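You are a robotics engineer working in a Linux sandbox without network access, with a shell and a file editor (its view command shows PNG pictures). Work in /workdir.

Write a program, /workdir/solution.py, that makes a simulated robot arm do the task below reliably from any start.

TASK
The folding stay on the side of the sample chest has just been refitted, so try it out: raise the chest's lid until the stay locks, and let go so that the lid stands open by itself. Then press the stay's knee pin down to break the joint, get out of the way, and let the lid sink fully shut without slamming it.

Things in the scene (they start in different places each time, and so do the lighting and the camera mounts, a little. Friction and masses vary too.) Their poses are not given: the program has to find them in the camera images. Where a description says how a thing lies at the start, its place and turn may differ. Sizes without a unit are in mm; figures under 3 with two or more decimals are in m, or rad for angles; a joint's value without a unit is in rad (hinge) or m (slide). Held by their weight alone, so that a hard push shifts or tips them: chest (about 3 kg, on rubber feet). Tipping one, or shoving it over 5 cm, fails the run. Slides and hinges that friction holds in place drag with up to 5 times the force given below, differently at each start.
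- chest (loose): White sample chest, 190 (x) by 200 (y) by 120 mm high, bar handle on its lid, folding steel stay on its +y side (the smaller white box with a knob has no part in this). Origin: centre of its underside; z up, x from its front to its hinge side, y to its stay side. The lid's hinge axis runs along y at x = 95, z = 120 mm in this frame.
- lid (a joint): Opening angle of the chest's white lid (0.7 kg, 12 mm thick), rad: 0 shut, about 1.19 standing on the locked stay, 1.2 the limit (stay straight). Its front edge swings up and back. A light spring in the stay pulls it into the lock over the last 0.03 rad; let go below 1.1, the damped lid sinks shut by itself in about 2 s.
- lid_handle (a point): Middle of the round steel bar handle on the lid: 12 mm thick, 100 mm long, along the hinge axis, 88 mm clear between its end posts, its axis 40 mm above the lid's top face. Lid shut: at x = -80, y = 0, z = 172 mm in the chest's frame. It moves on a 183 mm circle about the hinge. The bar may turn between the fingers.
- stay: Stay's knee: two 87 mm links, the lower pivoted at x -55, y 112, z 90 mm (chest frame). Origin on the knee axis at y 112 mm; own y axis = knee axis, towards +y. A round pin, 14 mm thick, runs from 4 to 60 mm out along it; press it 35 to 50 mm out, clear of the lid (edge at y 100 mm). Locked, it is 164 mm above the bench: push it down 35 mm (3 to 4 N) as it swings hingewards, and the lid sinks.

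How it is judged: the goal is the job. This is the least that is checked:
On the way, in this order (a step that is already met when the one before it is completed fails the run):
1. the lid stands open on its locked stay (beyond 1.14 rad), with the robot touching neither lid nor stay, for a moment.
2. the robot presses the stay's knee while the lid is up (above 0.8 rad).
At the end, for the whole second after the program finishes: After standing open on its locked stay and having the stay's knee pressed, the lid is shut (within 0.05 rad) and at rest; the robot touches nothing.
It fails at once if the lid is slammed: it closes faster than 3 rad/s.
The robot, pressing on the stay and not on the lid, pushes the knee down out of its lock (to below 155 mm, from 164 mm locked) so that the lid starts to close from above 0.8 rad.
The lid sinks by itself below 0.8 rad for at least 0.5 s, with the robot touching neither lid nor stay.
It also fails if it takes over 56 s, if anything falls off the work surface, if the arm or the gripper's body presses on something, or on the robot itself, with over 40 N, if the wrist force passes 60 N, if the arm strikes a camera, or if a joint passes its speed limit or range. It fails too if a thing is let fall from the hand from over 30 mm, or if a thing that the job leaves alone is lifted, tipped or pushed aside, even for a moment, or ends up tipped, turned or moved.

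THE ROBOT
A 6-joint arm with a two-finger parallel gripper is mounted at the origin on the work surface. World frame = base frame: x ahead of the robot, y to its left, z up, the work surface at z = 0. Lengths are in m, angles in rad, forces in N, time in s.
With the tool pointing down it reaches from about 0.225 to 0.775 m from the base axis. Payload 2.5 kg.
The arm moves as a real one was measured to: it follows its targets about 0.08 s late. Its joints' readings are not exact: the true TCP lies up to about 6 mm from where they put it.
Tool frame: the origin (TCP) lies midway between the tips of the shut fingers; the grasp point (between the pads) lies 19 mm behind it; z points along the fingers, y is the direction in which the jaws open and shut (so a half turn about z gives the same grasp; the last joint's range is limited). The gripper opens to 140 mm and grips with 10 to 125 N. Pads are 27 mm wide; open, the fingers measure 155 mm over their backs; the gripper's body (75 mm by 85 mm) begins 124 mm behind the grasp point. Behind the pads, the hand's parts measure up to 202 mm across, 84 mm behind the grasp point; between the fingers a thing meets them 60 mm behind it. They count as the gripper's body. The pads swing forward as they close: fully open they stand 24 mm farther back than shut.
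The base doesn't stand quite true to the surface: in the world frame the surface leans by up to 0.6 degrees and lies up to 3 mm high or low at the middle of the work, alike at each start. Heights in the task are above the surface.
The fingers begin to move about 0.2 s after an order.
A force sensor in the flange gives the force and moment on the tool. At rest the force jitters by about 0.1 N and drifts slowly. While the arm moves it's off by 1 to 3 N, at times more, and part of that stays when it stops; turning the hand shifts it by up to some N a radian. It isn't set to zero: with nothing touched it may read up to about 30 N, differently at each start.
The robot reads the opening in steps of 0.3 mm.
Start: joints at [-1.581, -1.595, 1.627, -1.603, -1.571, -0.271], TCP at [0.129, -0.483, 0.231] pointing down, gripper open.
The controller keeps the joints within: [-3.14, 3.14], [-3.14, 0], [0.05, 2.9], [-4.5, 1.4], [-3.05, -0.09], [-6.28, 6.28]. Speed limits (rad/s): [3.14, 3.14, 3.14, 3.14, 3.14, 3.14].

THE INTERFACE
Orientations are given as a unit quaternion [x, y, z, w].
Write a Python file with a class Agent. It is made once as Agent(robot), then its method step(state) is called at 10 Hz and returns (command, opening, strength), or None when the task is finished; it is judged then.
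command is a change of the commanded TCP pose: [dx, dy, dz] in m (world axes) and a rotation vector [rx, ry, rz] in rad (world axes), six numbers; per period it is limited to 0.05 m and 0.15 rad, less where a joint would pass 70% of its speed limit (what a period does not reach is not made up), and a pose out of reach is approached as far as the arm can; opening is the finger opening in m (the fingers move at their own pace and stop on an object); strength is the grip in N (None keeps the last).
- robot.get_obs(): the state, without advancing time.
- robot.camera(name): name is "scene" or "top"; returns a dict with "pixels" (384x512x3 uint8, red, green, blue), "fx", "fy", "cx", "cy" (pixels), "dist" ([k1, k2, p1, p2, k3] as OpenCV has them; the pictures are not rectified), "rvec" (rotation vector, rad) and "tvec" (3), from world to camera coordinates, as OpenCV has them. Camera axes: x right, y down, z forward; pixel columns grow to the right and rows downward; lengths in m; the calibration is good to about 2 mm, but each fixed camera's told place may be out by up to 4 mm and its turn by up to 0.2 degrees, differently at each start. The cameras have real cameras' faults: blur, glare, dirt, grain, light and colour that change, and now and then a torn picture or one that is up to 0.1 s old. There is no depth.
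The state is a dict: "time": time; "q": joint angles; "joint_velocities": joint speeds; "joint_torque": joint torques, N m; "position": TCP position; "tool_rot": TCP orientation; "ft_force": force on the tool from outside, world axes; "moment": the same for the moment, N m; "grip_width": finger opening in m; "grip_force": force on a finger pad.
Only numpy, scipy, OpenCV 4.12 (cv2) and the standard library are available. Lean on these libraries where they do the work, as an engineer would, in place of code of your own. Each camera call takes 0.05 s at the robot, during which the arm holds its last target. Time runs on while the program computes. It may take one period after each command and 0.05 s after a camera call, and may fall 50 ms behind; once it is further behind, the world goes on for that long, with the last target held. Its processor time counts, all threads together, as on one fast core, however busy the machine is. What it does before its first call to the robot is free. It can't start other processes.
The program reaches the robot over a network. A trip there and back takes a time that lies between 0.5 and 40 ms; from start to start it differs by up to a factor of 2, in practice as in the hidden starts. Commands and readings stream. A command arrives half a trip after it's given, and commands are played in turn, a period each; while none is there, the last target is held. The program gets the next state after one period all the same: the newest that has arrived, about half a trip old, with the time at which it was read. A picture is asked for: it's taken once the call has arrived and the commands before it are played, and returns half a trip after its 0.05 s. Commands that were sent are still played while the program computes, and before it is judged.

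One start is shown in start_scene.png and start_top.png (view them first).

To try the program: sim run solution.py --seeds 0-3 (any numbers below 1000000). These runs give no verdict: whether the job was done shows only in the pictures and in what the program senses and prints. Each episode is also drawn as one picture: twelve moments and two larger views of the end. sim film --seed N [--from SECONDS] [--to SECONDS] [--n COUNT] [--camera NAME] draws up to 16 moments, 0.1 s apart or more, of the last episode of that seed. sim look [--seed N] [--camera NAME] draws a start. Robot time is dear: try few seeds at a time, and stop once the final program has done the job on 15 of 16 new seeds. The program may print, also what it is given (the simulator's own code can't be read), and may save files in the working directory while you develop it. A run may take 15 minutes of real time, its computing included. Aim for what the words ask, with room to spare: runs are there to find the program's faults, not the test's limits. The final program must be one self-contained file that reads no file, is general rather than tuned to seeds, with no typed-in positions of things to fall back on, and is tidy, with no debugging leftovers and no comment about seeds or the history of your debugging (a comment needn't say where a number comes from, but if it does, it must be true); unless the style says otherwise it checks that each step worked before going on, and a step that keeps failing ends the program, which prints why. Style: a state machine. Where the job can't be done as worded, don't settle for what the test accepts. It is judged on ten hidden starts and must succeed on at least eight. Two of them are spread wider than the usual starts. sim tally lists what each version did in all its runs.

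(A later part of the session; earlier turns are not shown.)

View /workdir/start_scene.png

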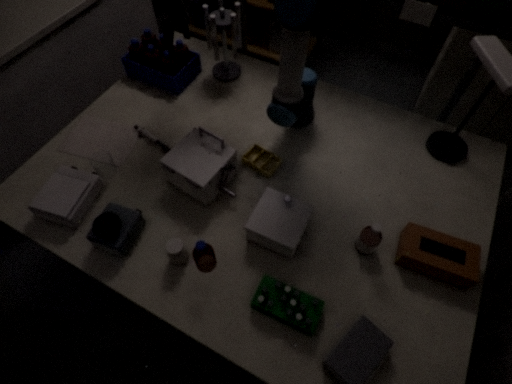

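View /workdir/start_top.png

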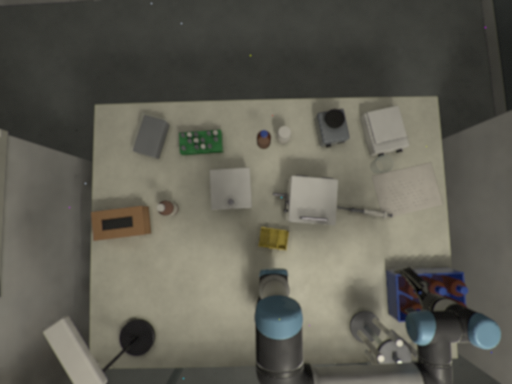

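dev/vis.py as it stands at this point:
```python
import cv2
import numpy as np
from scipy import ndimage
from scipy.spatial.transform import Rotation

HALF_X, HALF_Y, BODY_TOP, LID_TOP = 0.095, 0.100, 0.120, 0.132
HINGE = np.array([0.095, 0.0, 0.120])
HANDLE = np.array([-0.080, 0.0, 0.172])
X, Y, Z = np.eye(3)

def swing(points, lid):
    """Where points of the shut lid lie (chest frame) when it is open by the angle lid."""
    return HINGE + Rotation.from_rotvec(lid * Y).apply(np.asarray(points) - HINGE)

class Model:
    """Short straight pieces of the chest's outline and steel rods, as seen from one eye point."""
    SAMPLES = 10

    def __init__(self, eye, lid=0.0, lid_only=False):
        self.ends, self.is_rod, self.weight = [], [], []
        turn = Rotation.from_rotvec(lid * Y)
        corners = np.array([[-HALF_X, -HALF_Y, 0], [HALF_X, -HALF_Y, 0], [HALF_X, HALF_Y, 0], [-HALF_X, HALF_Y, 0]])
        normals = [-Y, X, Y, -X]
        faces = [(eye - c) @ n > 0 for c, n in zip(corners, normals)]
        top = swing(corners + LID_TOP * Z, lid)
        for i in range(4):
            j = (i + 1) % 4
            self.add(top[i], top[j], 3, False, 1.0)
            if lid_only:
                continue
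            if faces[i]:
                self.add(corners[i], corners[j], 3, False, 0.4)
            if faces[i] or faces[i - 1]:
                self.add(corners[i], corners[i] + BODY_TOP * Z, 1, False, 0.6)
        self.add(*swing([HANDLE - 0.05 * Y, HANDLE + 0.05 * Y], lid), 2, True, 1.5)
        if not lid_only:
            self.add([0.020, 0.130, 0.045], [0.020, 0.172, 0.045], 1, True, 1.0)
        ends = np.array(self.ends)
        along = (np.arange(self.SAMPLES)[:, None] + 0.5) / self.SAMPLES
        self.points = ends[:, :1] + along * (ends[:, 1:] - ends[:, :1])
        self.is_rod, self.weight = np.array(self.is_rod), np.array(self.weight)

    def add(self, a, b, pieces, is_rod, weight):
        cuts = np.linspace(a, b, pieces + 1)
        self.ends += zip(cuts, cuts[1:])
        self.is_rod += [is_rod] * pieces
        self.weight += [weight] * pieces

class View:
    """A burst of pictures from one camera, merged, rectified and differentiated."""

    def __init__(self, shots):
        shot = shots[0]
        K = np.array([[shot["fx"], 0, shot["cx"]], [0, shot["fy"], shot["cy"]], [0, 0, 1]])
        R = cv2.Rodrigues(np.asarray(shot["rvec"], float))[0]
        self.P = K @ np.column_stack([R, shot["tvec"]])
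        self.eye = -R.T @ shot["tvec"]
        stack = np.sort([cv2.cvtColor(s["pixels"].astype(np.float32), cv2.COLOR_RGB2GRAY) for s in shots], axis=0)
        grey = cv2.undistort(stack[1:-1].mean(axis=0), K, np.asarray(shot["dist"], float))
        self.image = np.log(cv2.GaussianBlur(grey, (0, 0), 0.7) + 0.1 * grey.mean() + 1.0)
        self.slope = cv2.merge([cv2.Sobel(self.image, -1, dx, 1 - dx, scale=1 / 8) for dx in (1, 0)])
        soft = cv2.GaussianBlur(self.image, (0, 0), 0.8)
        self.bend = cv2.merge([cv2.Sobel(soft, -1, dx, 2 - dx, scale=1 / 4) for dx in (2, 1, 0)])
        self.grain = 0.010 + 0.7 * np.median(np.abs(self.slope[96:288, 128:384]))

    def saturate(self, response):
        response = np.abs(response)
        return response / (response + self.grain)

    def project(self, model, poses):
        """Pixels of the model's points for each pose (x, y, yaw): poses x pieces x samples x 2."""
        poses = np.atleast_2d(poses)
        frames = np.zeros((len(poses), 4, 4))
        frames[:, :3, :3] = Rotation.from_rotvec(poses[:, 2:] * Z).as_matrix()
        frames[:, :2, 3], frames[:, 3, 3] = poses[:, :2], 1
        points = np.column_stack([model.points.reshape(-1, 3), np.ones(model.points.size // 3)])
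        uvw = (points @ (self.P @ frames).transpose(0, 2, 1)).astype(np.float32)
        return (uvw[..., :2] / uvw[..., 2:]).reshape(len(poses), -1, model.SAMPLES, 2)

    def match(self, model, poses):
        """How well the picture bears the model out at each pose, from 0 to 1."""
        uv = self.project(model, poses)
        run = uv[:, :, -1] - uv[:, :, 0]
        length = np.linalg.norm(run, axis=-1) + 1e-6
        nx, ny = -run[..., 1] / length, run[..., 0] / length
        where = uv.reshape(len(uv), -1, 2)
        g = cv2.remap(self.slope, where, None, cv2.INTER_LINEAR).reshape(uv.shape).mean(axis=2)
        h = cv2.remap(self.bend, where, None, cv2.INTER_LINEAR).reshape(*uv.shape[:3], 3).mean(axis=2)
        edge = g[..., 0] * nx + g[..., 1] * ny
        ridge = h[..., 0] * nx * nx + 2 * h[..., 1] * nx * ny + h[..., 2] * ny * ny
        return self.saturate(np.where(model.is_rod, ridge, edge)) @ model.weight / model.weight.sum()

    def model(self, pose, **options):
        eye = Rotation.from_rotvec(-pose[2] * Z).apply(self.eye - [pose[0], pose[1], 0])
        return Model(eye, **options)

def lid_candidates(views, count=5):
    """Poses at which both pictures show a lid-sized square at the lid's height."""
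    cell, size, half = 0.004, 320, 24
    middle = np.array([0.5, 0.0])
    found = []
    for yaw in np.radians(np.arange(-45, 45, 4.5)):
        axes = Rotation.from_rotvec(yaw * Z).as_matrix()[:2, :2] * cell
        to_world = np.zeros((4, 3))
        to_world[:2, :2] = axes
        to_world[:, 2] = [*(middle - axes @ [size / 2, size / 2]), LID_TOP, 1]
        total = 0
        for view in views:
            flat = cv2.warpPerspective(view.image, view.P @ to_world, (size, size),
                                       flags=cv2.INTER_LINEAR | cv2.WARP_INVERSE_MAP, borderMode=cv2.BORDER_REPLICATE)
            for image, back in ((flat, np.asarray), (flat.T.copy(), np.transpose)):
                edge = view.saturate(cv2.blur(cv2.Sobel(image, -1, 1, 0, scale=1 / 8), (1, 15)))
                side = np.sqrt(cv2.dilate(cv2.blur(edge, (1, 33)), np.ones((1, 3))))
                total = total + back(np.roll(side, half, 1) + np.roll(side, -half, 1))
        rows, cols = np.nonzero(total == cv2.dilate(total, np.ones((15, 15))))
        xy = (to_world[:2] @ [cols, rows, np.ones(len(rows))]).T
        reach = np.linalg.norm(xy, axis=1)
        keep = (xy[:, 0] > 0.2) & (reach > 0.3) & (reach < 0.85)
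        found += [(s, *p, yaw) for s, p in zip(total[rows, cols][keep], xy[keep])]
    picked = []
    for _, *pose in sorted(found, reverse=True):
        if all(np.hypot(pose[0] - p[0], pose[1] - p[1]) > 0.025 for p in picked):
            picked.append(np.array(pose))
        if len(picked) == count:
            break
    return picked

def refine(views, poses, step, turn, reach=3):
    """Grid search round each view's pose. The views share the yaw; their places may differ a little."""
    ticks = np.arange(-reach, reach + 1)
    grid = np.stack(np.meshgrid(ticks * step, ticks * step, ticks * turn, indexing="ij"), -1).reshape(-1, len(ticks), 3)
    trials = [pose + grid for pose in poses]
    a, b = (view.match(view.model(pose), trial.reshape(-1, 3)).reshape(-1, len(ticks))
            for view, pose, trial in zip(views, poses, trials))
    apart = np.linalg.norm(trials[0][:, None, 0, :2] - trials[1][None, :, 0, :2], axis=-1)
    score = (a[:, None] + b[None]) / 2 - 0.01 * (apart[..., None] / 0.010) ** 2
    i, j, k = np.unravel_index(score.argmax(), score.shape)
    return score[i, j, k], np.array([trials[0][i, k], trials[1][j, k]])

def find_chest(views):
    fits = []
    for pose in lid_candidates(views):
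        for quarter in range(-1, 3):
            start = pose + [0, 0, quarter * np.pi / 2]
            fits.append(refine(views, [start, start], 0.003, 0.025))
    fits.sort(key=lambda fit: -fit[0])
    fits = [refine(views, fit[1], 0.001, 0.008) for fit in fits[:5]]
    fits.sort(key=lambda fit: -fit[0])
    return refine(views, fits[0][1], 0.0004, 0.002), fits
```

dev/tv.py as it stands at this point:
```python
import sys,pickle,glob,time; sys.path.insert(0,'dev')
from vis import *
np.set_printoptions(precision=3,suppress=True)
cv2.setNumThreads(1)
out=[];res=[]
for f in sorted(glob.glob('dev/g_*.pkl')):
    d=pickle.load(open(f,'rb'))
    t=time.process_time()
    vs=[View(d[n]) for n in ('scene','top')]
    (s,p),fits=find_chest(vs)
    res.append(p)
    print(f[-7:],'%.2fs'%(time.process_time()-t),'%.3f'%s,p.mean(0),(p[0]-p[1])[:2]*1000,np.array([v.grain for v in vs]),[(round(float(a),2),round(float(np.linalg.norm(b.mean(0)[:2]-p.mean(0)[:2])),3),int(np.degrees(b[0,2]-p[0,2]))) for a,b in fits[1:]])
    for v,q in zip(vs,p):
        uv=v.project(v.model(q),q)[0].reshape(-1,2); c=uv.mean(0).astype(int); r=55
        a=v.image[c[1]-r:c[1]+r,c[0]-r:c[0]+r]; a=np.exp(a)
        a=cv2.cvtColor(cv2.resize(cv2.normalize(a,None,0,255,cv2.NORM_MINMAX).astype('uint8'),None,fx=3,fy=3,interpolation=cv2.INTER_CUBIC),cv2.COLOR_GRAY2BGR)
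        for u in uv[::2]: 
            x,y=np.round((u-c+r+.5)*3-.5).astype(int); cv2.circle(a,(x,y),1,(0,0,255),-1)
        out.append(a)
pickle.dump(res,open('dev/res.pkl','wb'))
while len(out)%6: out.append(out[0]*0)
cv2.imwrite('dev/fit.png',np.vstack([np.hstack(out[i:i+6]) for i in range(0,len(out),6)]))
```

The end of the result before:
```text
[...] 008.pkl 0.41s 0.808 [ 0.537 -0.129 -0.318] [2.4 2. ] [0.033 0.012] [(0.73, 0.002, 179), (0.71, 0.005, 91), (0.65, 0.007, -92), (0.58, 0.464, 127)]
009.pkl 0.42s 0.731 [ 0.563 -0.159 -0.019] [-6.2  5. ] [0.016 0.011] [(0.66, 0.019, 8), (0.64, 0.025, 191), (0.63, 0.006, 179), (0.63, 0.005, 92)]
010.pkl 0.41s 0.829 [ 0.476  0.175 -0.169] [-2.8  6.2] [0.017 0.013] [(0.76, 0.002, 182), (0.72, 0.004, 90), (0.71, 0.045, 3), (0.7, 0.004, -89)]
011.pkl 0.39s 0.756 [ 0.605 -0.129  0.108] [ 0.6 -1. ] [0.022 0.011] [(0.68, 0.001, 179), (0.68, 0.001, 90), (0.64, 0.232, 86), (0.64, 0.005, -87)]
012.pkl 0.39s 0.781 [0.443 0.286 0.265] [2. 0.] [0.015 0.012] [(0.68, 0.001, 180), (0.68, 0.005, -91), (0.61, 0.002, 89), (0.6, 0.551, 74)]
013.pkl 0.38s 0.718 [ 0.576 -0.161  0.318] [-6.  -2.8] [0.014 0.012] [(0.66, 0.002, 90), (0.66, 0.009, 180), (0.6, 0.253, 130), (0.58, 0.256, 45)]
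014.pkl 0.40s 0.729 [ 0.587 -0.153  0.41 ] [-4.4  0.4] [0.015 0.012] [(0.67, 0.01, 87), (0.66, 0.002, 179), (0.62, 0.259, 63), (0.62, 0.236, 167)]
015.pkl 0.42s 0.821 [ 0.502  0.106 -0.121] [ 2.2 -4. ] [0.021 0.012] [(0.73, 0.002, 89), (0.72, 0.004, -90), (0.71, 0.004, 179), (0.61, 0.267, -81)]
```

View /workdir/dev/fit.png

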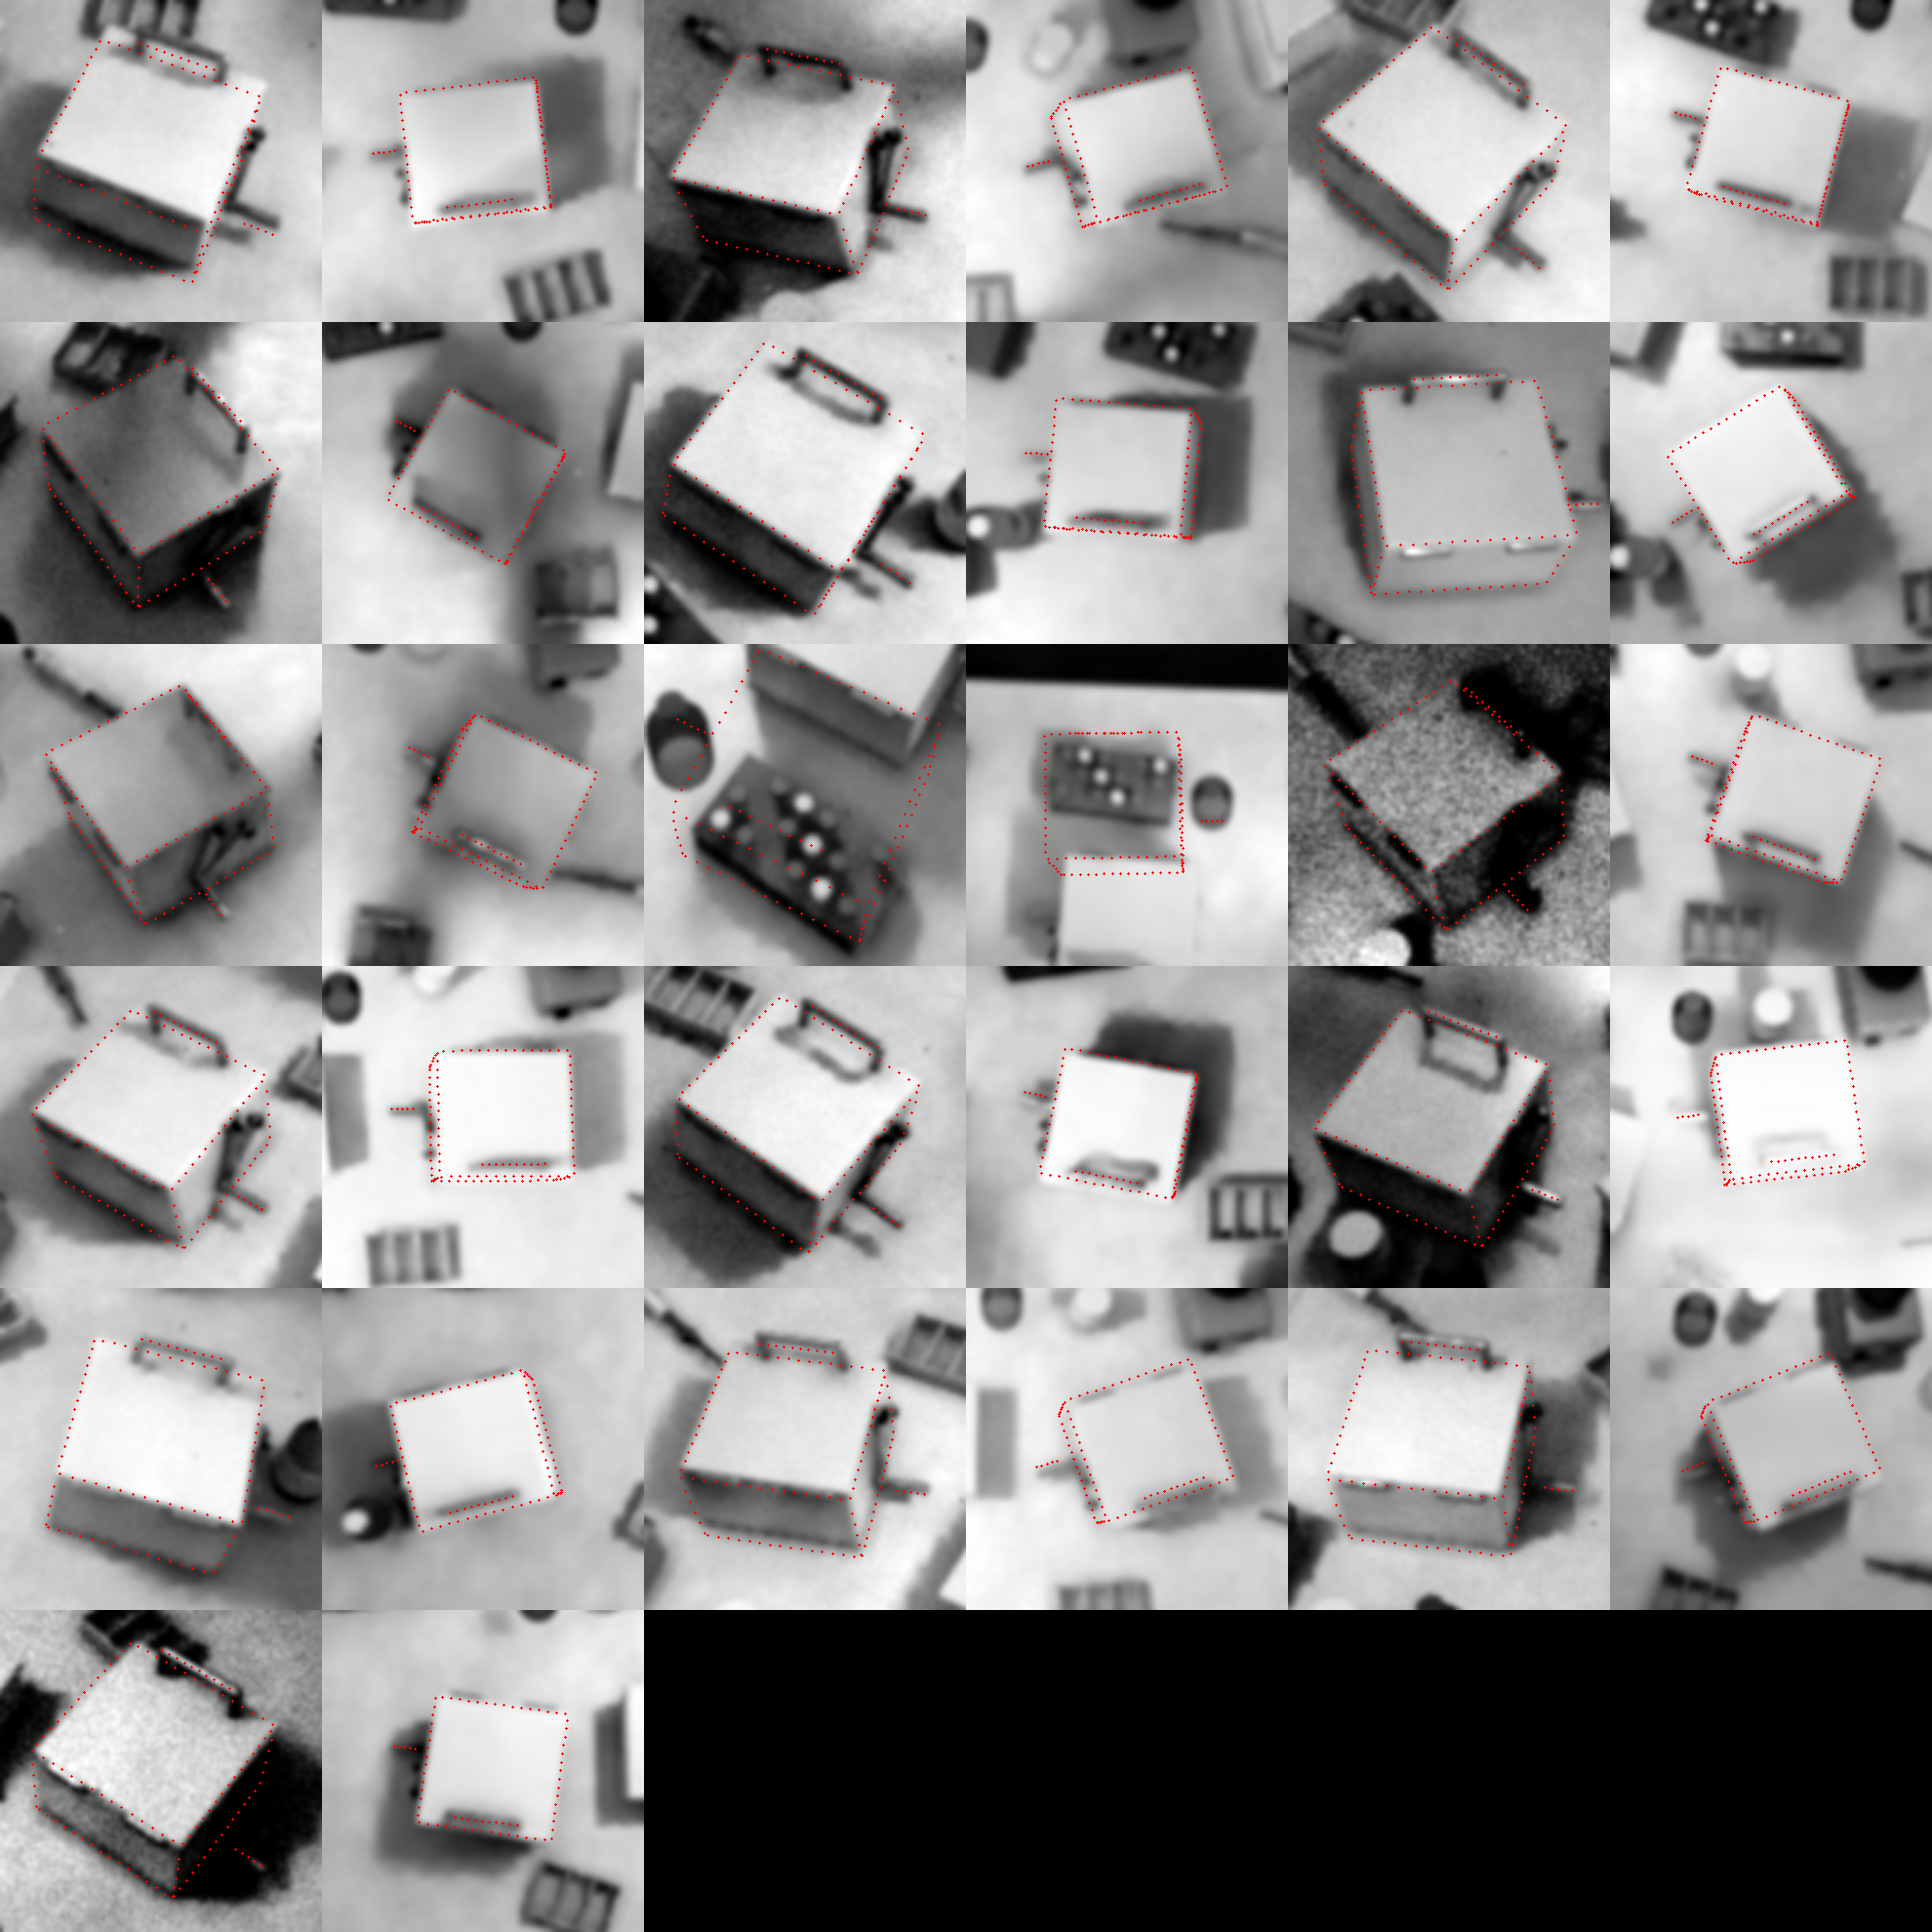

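```bash
cd /workdir; python3 - <<'E'
s=open('dev/vis.py').read()
a=s.index('        self.image = np.log'); b=s.index('    def saturate')
s=s[:a]+'''        self.image = cv2.GaussianBlur(grey, (0, 0), 0.6)
        level = (cv2.GaussianBlur(grey, (0, 0), 5) + 0.1 * grey.mean() + 1.0)[..., None]
        slope = cv2.merge([cv2.Sobel(self.image, -1, dx, 1 - dx, scale=1 / 8) for dx in (1, 0)]) / level
        crest = 2 * (slope - cv2.GaussianBlur(slope, (0, 0), 2.0))
        soft = cv2.GaussianBlur(self.image, (0, 0), 0.7)
        self.slope = np.dstack([slope, crest])
        self.bend = cv2.merge([cv2.Sobel(soft, -1, dx, 2 - dx, scale=1 / 4) for dx in (2, 1, 0)]) / level
        self.grain = 0.006 + 0.7 * np.median(np.abs(crest[96:288, 128:384]))

'''+s[b:]
s=s.replace("response = np.abs(response)\n","response = np.maximum(response, 0)\n")
s=s.replace("reshape(uv.shape).mean(axis=2)","reshape(*uv.shape[:3], 4).mean(axis=2)")
s=s.replace("""        edge = g[..., 0] * nx + g[..., 1] * ny
        ridge = h[..., 0] * nx * nx + 2 * h[..., 1] * nx * ny + h[..., 2] * ny * ny
""","""        slope = g[..., 0] * nx + g[..., 1] * ny
        edge = np.minimum(np.abs(slope), np.sign(slope) * (g[..., 2] * nx + g[..., 3] * ny))
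        ridge = np.abs(h[..., 0] * nx * nx + 2 * h[..., 1] * nx * ny + h[..., 2] * ny * ny) - 0.7 * np.abs(slope)
""")
a=s.index('            flat = cv2.warp'); b=s.index('        rows, cols')
s=s[:a]+'''            flat = cv2.warpPerspective(view.image, view.P @ to_world, (size, size),
                                       flags=cv2.INTER_LINEAR | cv2.WARP_INVERSE_MAP, borderMode=cv2.BORDER_REPLICATE)
            flat = np.log(flat + 0.1 * view.image.mean() + 1.0)
            for image, back in ((flat, np.asarray), (flat.T.copy(), np.transpose)):
                slope = cv2.blur(cv2.Sobel(image, -1, 1, 0, scale=1 / 8), (1, 15))
                edge = view.saturate(2 * np.sign(slope) * (slope - cv2.blur(slope, (7, 1))))
                side = cv2.dilate(cv2.blur(edge, (1, 33)), np.ones((1, 3)))
                inside = cv2.blur(edge, (25, 17))
                total = total + back(np.roll(side, half, 1) + np.roll(side, -half, 1) - 3 * inside)
'''+s[b:]
s=s.replace("    picked = []","    picked = []; global SC; SC=[]").replace("for _, *pose in sorted(found","for sc, *pose in sorted(found").replace("picked.append(np.array(pose))","picked.append(np.array(pose)); SC.append(np.array([sc,*pose[:2]]))")
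open('dev/vis.py','w').write(s)
E
sed -i 's/; a=np.exp(a)//; s/^    res.append(p)/    res.append(p); import vis; print("   ",*vis.SC[:4])/' dev/tv.py; python3 dev/tv.py
```

View /workdir/dev/fit.png

```text
    [6.316 0.503 0.165] [ 5.287  0.552 -0.157] [2.665 0.524 0.19 ] [2.604 0.749 0.139]
000.pkl 0.55s 0.754 [0.503 0.163 0.109] [-16.   -0.2] [0.012 0.008] [(0.67, 0.005, 179), (0.61, 0.003, -90), (0.6, 0.004, 89), (0.53, 0.326, 168)]
    [ 6.028  0.581 -0.252] [ 4.138  0.584 -0.225] [ 3.177  0.61  -0.223] [3.175 0.54  0.212]
001.pkl 0.46s 0.777 [ 0.581 -0.251  0.255] [ 4.6 -2.2] [0.015 0.009] [(0.71, 0.006, 178), (0.63, 0.009, 88), (0.58, 0.005, -91), (0.55, 0.021, 2)]
    [6.286 0.562 0.154] [ 4.092  0.507 -0.15 ] [2.91  0.743 0.086] [ 2.755  0.342 -0.63 ]
002.pkl 0.45s 0.794 [ 0.556  0.153 -0.242] [-1.4  3.2] [0.013 0.009] [(0.68, 0.0, 179), (0.61, 0.013, 90), (0.58, 0.012, -89), (0.54, 0.307, -7)]
    [5.578 0.512 0.119] [ 3.955  0.562 -0.171] [ 3.283  0.593 -0.173] [3.156 0.536 0.144]
003.pkl 0.46s 0.790 [ 0.513  0.119 -0.517] [ 0. -1.] [0.016 0.008] [(0.7, 0.006, 181), (0.64, 0.005, -88), (0.59, 0.005, 90), (0.53, 0.293, 195)]
    [6.109 0.54  0.31 ] [ 4.434  0.524 -0.174] [ 3.275  0.552 -0.176] [3.243 0.555 0.286]
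004.pkl 0.42s 0.794 [ 0.537  0.308 -0.098] [-8.4 -0.4] [0.017 0.008] [(0.67, 0.012, 180), (0.57, 0.011, -88), (0.55, 0.004, 90), (0.5, 0.482, -97)]
    [6.179 0.522 0.309] [ 5.106  0.568 -0.186] [4.278 0.531 0.28 ] [ 3.31   0.603 -0.166]
005.pkl 0.46s 0.726 [0.522 0.311 0.567] [-5.6 -3.8] [0.012 0.008] [(0.67, 0.004, -90), (0.66, 0.007, 180), (0.62, 0.003, 90), (0.55, 0.495, 84)]
    [ 5.967  0.542 -0.183] [3.743 0.539 0.21 ] [ 3.028  0.568 -0.147] [ 2.936  0.57  -0.183]
006.pkl 0.47s 0.771 [ 0.539 -0.185 -0.46 ] [ 5.  -1.6] [0.012 0.009] [(0.71, 0.004, 180), (0.63, 0.004, 91), (0.58, 0.004, -88), (0.43, 0.388, 185)]
    [5.981 0.575 0.183] [ 4.06   0.584 -0.232] [3.511 0.603 0.187] [3.354 0.587 0.209]
007.pkl 0.44s 0.653 [ 0.573  0.184 -0.056] [ 1.6 -1.6] [0.011 0.009] [(0.61, 0.002, 181), (0.54, 0.007, -88), (0.54, 0.003, 92), (0.44, 0.026, 160)]
    [ 4.625  0.538 -0.13 ] [4.047 0.545 0.225] [ 2.612  0.808 -0.109] [2.543 0.446 0.619]
008.pkl 0.50s 0.726 [ 0.537 -0.128 -0.322] [1.  1.4] [0.047 0.008] [(0.63, 0.004, 179), (0.6, 0.002, 92), (0.54, 0.003, -87), (0.51, 0.354, -52)]
    [ 5.869  0.564 -0.156] [5.049 0.588 0.204] [ 2.947  0.33  -0.629] [ 2.722  0.581 -0.351]
009.pkl 0.50s 0.714 [ 0.562 -0.156 -0.023] [-4.4  0.6] [0.012 0.008] [(0.63, 0.002, 179), (0.57, 0.006, 91), (0.53, 0.01, -89), (0.49, 0.363, 94)]
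    [6.316 0.49  0.168] [ 5.205  0.554 -0.233] [3.464 0.497 0.195] [3.163 0.517 0.161]
010.pkl 0.48s 0.761 [ 0.484  0.172 -0.152] [11.4  1.8] [0.015 0.008] [(0.65, 0.009, 180), (0.56, 0.003, 90), (0.55, 0.003, -90), (0.44, 0.413, -86)]
    [ 4.797  0.646 -0.121] [4.097 0.559 0.183] [ 3.469  0.633 -0.092] [3.131 0.576 0.203]
011.pkl 0.50s 0.558 [ 0.645 -0.122  3.278] [10.4 -1. ] [0.021 0.007] [(0.54, 0.002, -180), (0.48, 0.314, -25), (0.46, 0.316, -297), (0.44, 0.316, -207)]
    [6.321 0.44  0.286] [ 4.246  0.596 -0.16 ] [3.725 0.453 0.314] [ 2.661  0.616 -0.134]
012.pkl 0.47s 0.760 [0.447 0.287 0.277] [7. 1.] [0.012 0.008] [(0.7, 0.005, 179), (0.65, 0.006, -91), (0.57, 0.006, 89), (0.48, 0.02, 11)]
    [ 5.862  0.566 -0.164] [3.89  0.624 0.188] [ 3.493  0.561 -0.139] [2.775 0.729 0.343]
013.pkl 0.47s 0.773 [ 0.562 -0.165  0.285] [ 2.2 -1.6] [0.011 0.009] [(0.66, 0.001, 179), (0.58, 0.003, 91), (0.53, 0.009, -89), (0.45, 0.361, 72)]
    [ 5.719  0.59  -0.153] [3.777 0.548 0.228] [ 3.35   0.559 -0.144] [ 3.101  0.577 -0.119]
014.pkl 0.48s 0.613 [ 0.589 -0.153  0.37 ] [-5.4 -1.4] [0.013 0.008] [(0.61, 0.001, 180), (0.58, 0.01, 89), (0.56, 0.011, -89), (0.41, 0.035, -13)]
    [5.648 0.504 0.105] [ 4.006  0.56  -0.172] [ 3.67   0.592 -0.168] [3.517 0.495 0.063]
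015.pkl 0.46s 0.793 [ 0.5    0.108 -0.128] [ 4.6 -0.4] [0.027 0.008] [(0.67, 0.0, -90), (0.66, 0.003, 179), (0.64, 0.001, 90), (0.58, 0.037, 0)]
```

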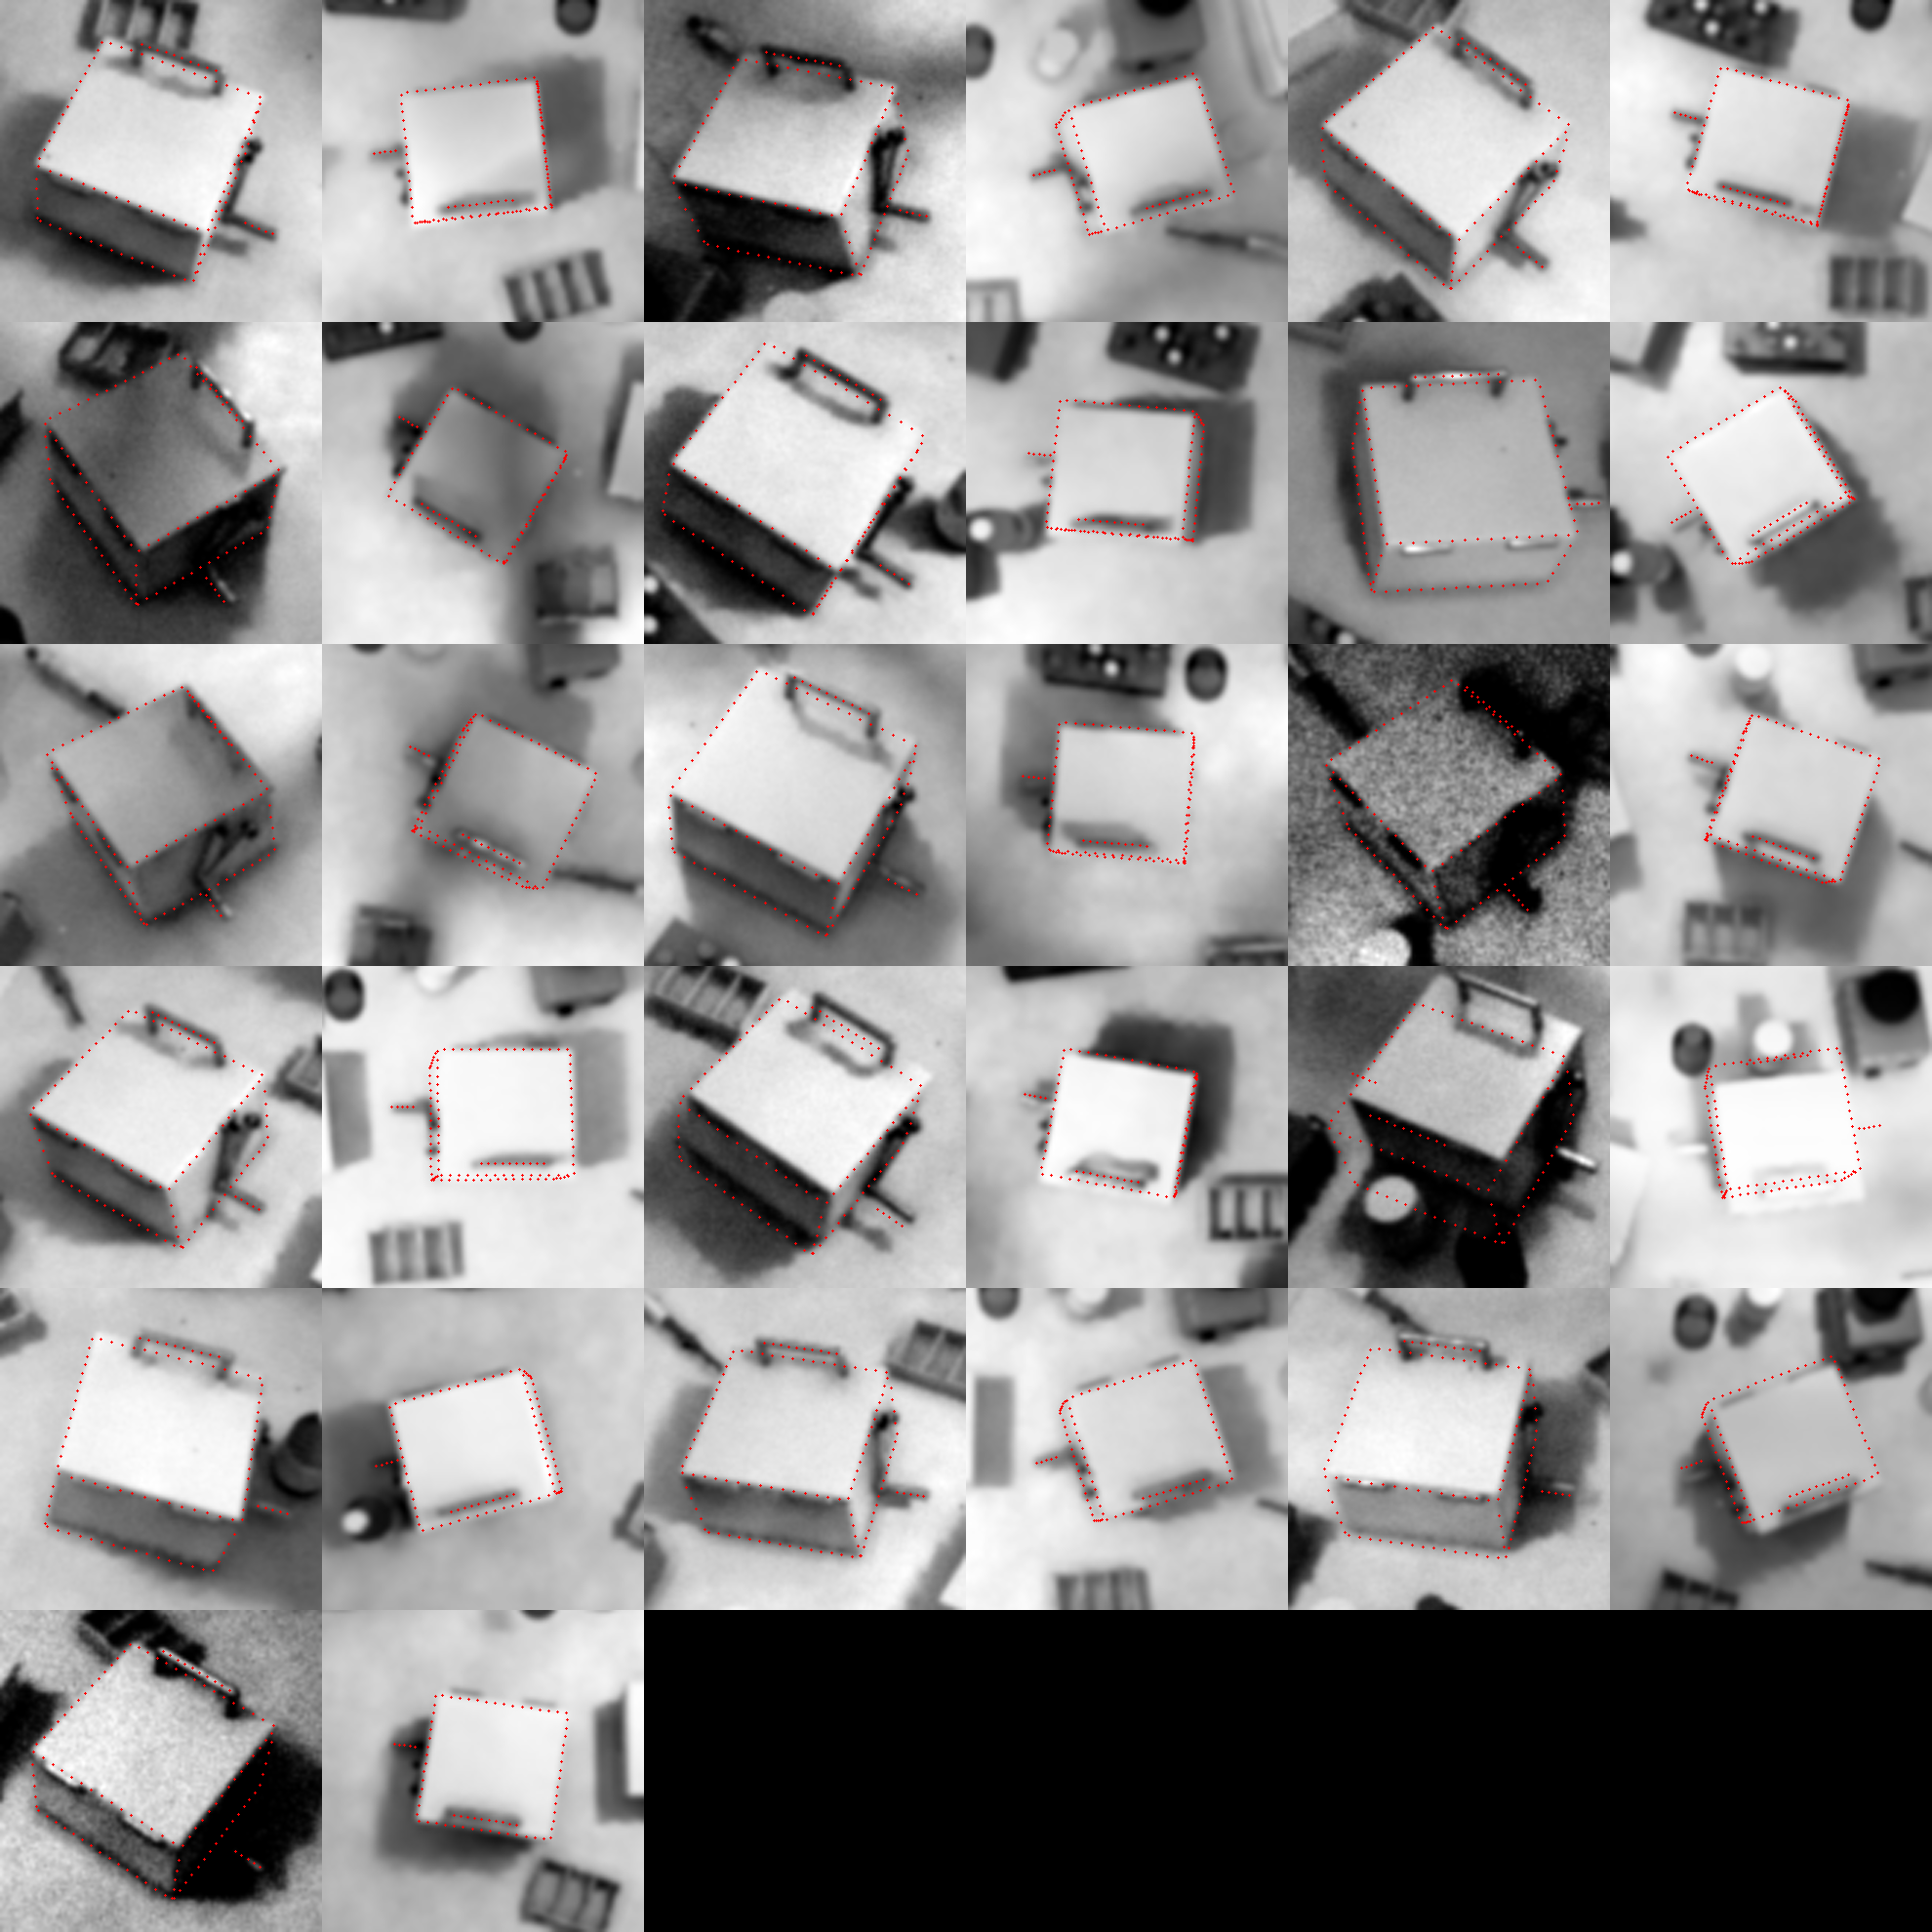

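```bash
cd /workdir; cat > dev/rect.py <<'E'
import sys,pickle,glob,time; sys.path.insert(0,'dev')
from vis import *
res=pickle.load(open('dev/res.pkl','rb'))
out=[]
for k in map(int,sys.argv[1:]):
    d=pickle.load(open(f'dev/g_{k:03d}.pkl','rb'))
    for n,q in zip(('scene','top'),res[k]):
        v=View(d[n]); S=480; c=0.00075
        ax=Rotation.from_rotvec(q[2]*Z).as_matrix()[:2,:2]@np.array([[0,-1],[-1,0]])*c
        T=np.zeros((4,3));T[:2,:2]=ax;T[:,2]=[*(q[:2]-ax@[S/2,S/2]),LID_TOP,1]
        a=cv2.warpPerspective(v.image,v.P@T,(S,S),flags=cv2.INTER_CUBIC|cv2.WARP_INVERSE_MAP)
        a=a-0.7*cv2.GaussianBlur(a,(0,0),25)
        a=cv2.cvtColor(cv2.normalize(a,None,0,255,cv2.NORM_MINMAX).astype('uint8'),cv2.COLOR_GRAY2BGR)
        uv=v.project(v.model(q),q)[0].reshape(-1,1,2)
        for u in cv2.perspectiveTransform(uv,np.linalg.inv(v.P@T))[::2,0]: cv2.circle(a,tuple(np.round(u).astype(int)),1,(0,0,255),-1)
        out.append(a)
cv2.imwrite('dev/rect.png',np.vstack([np.hstack(out[i:i+4]) for i in range(0,len(out),4)]))
E
python3 dev/rect.py 0 2 4 5 10 12 13 14
```

View /workdir/dev/rect.png

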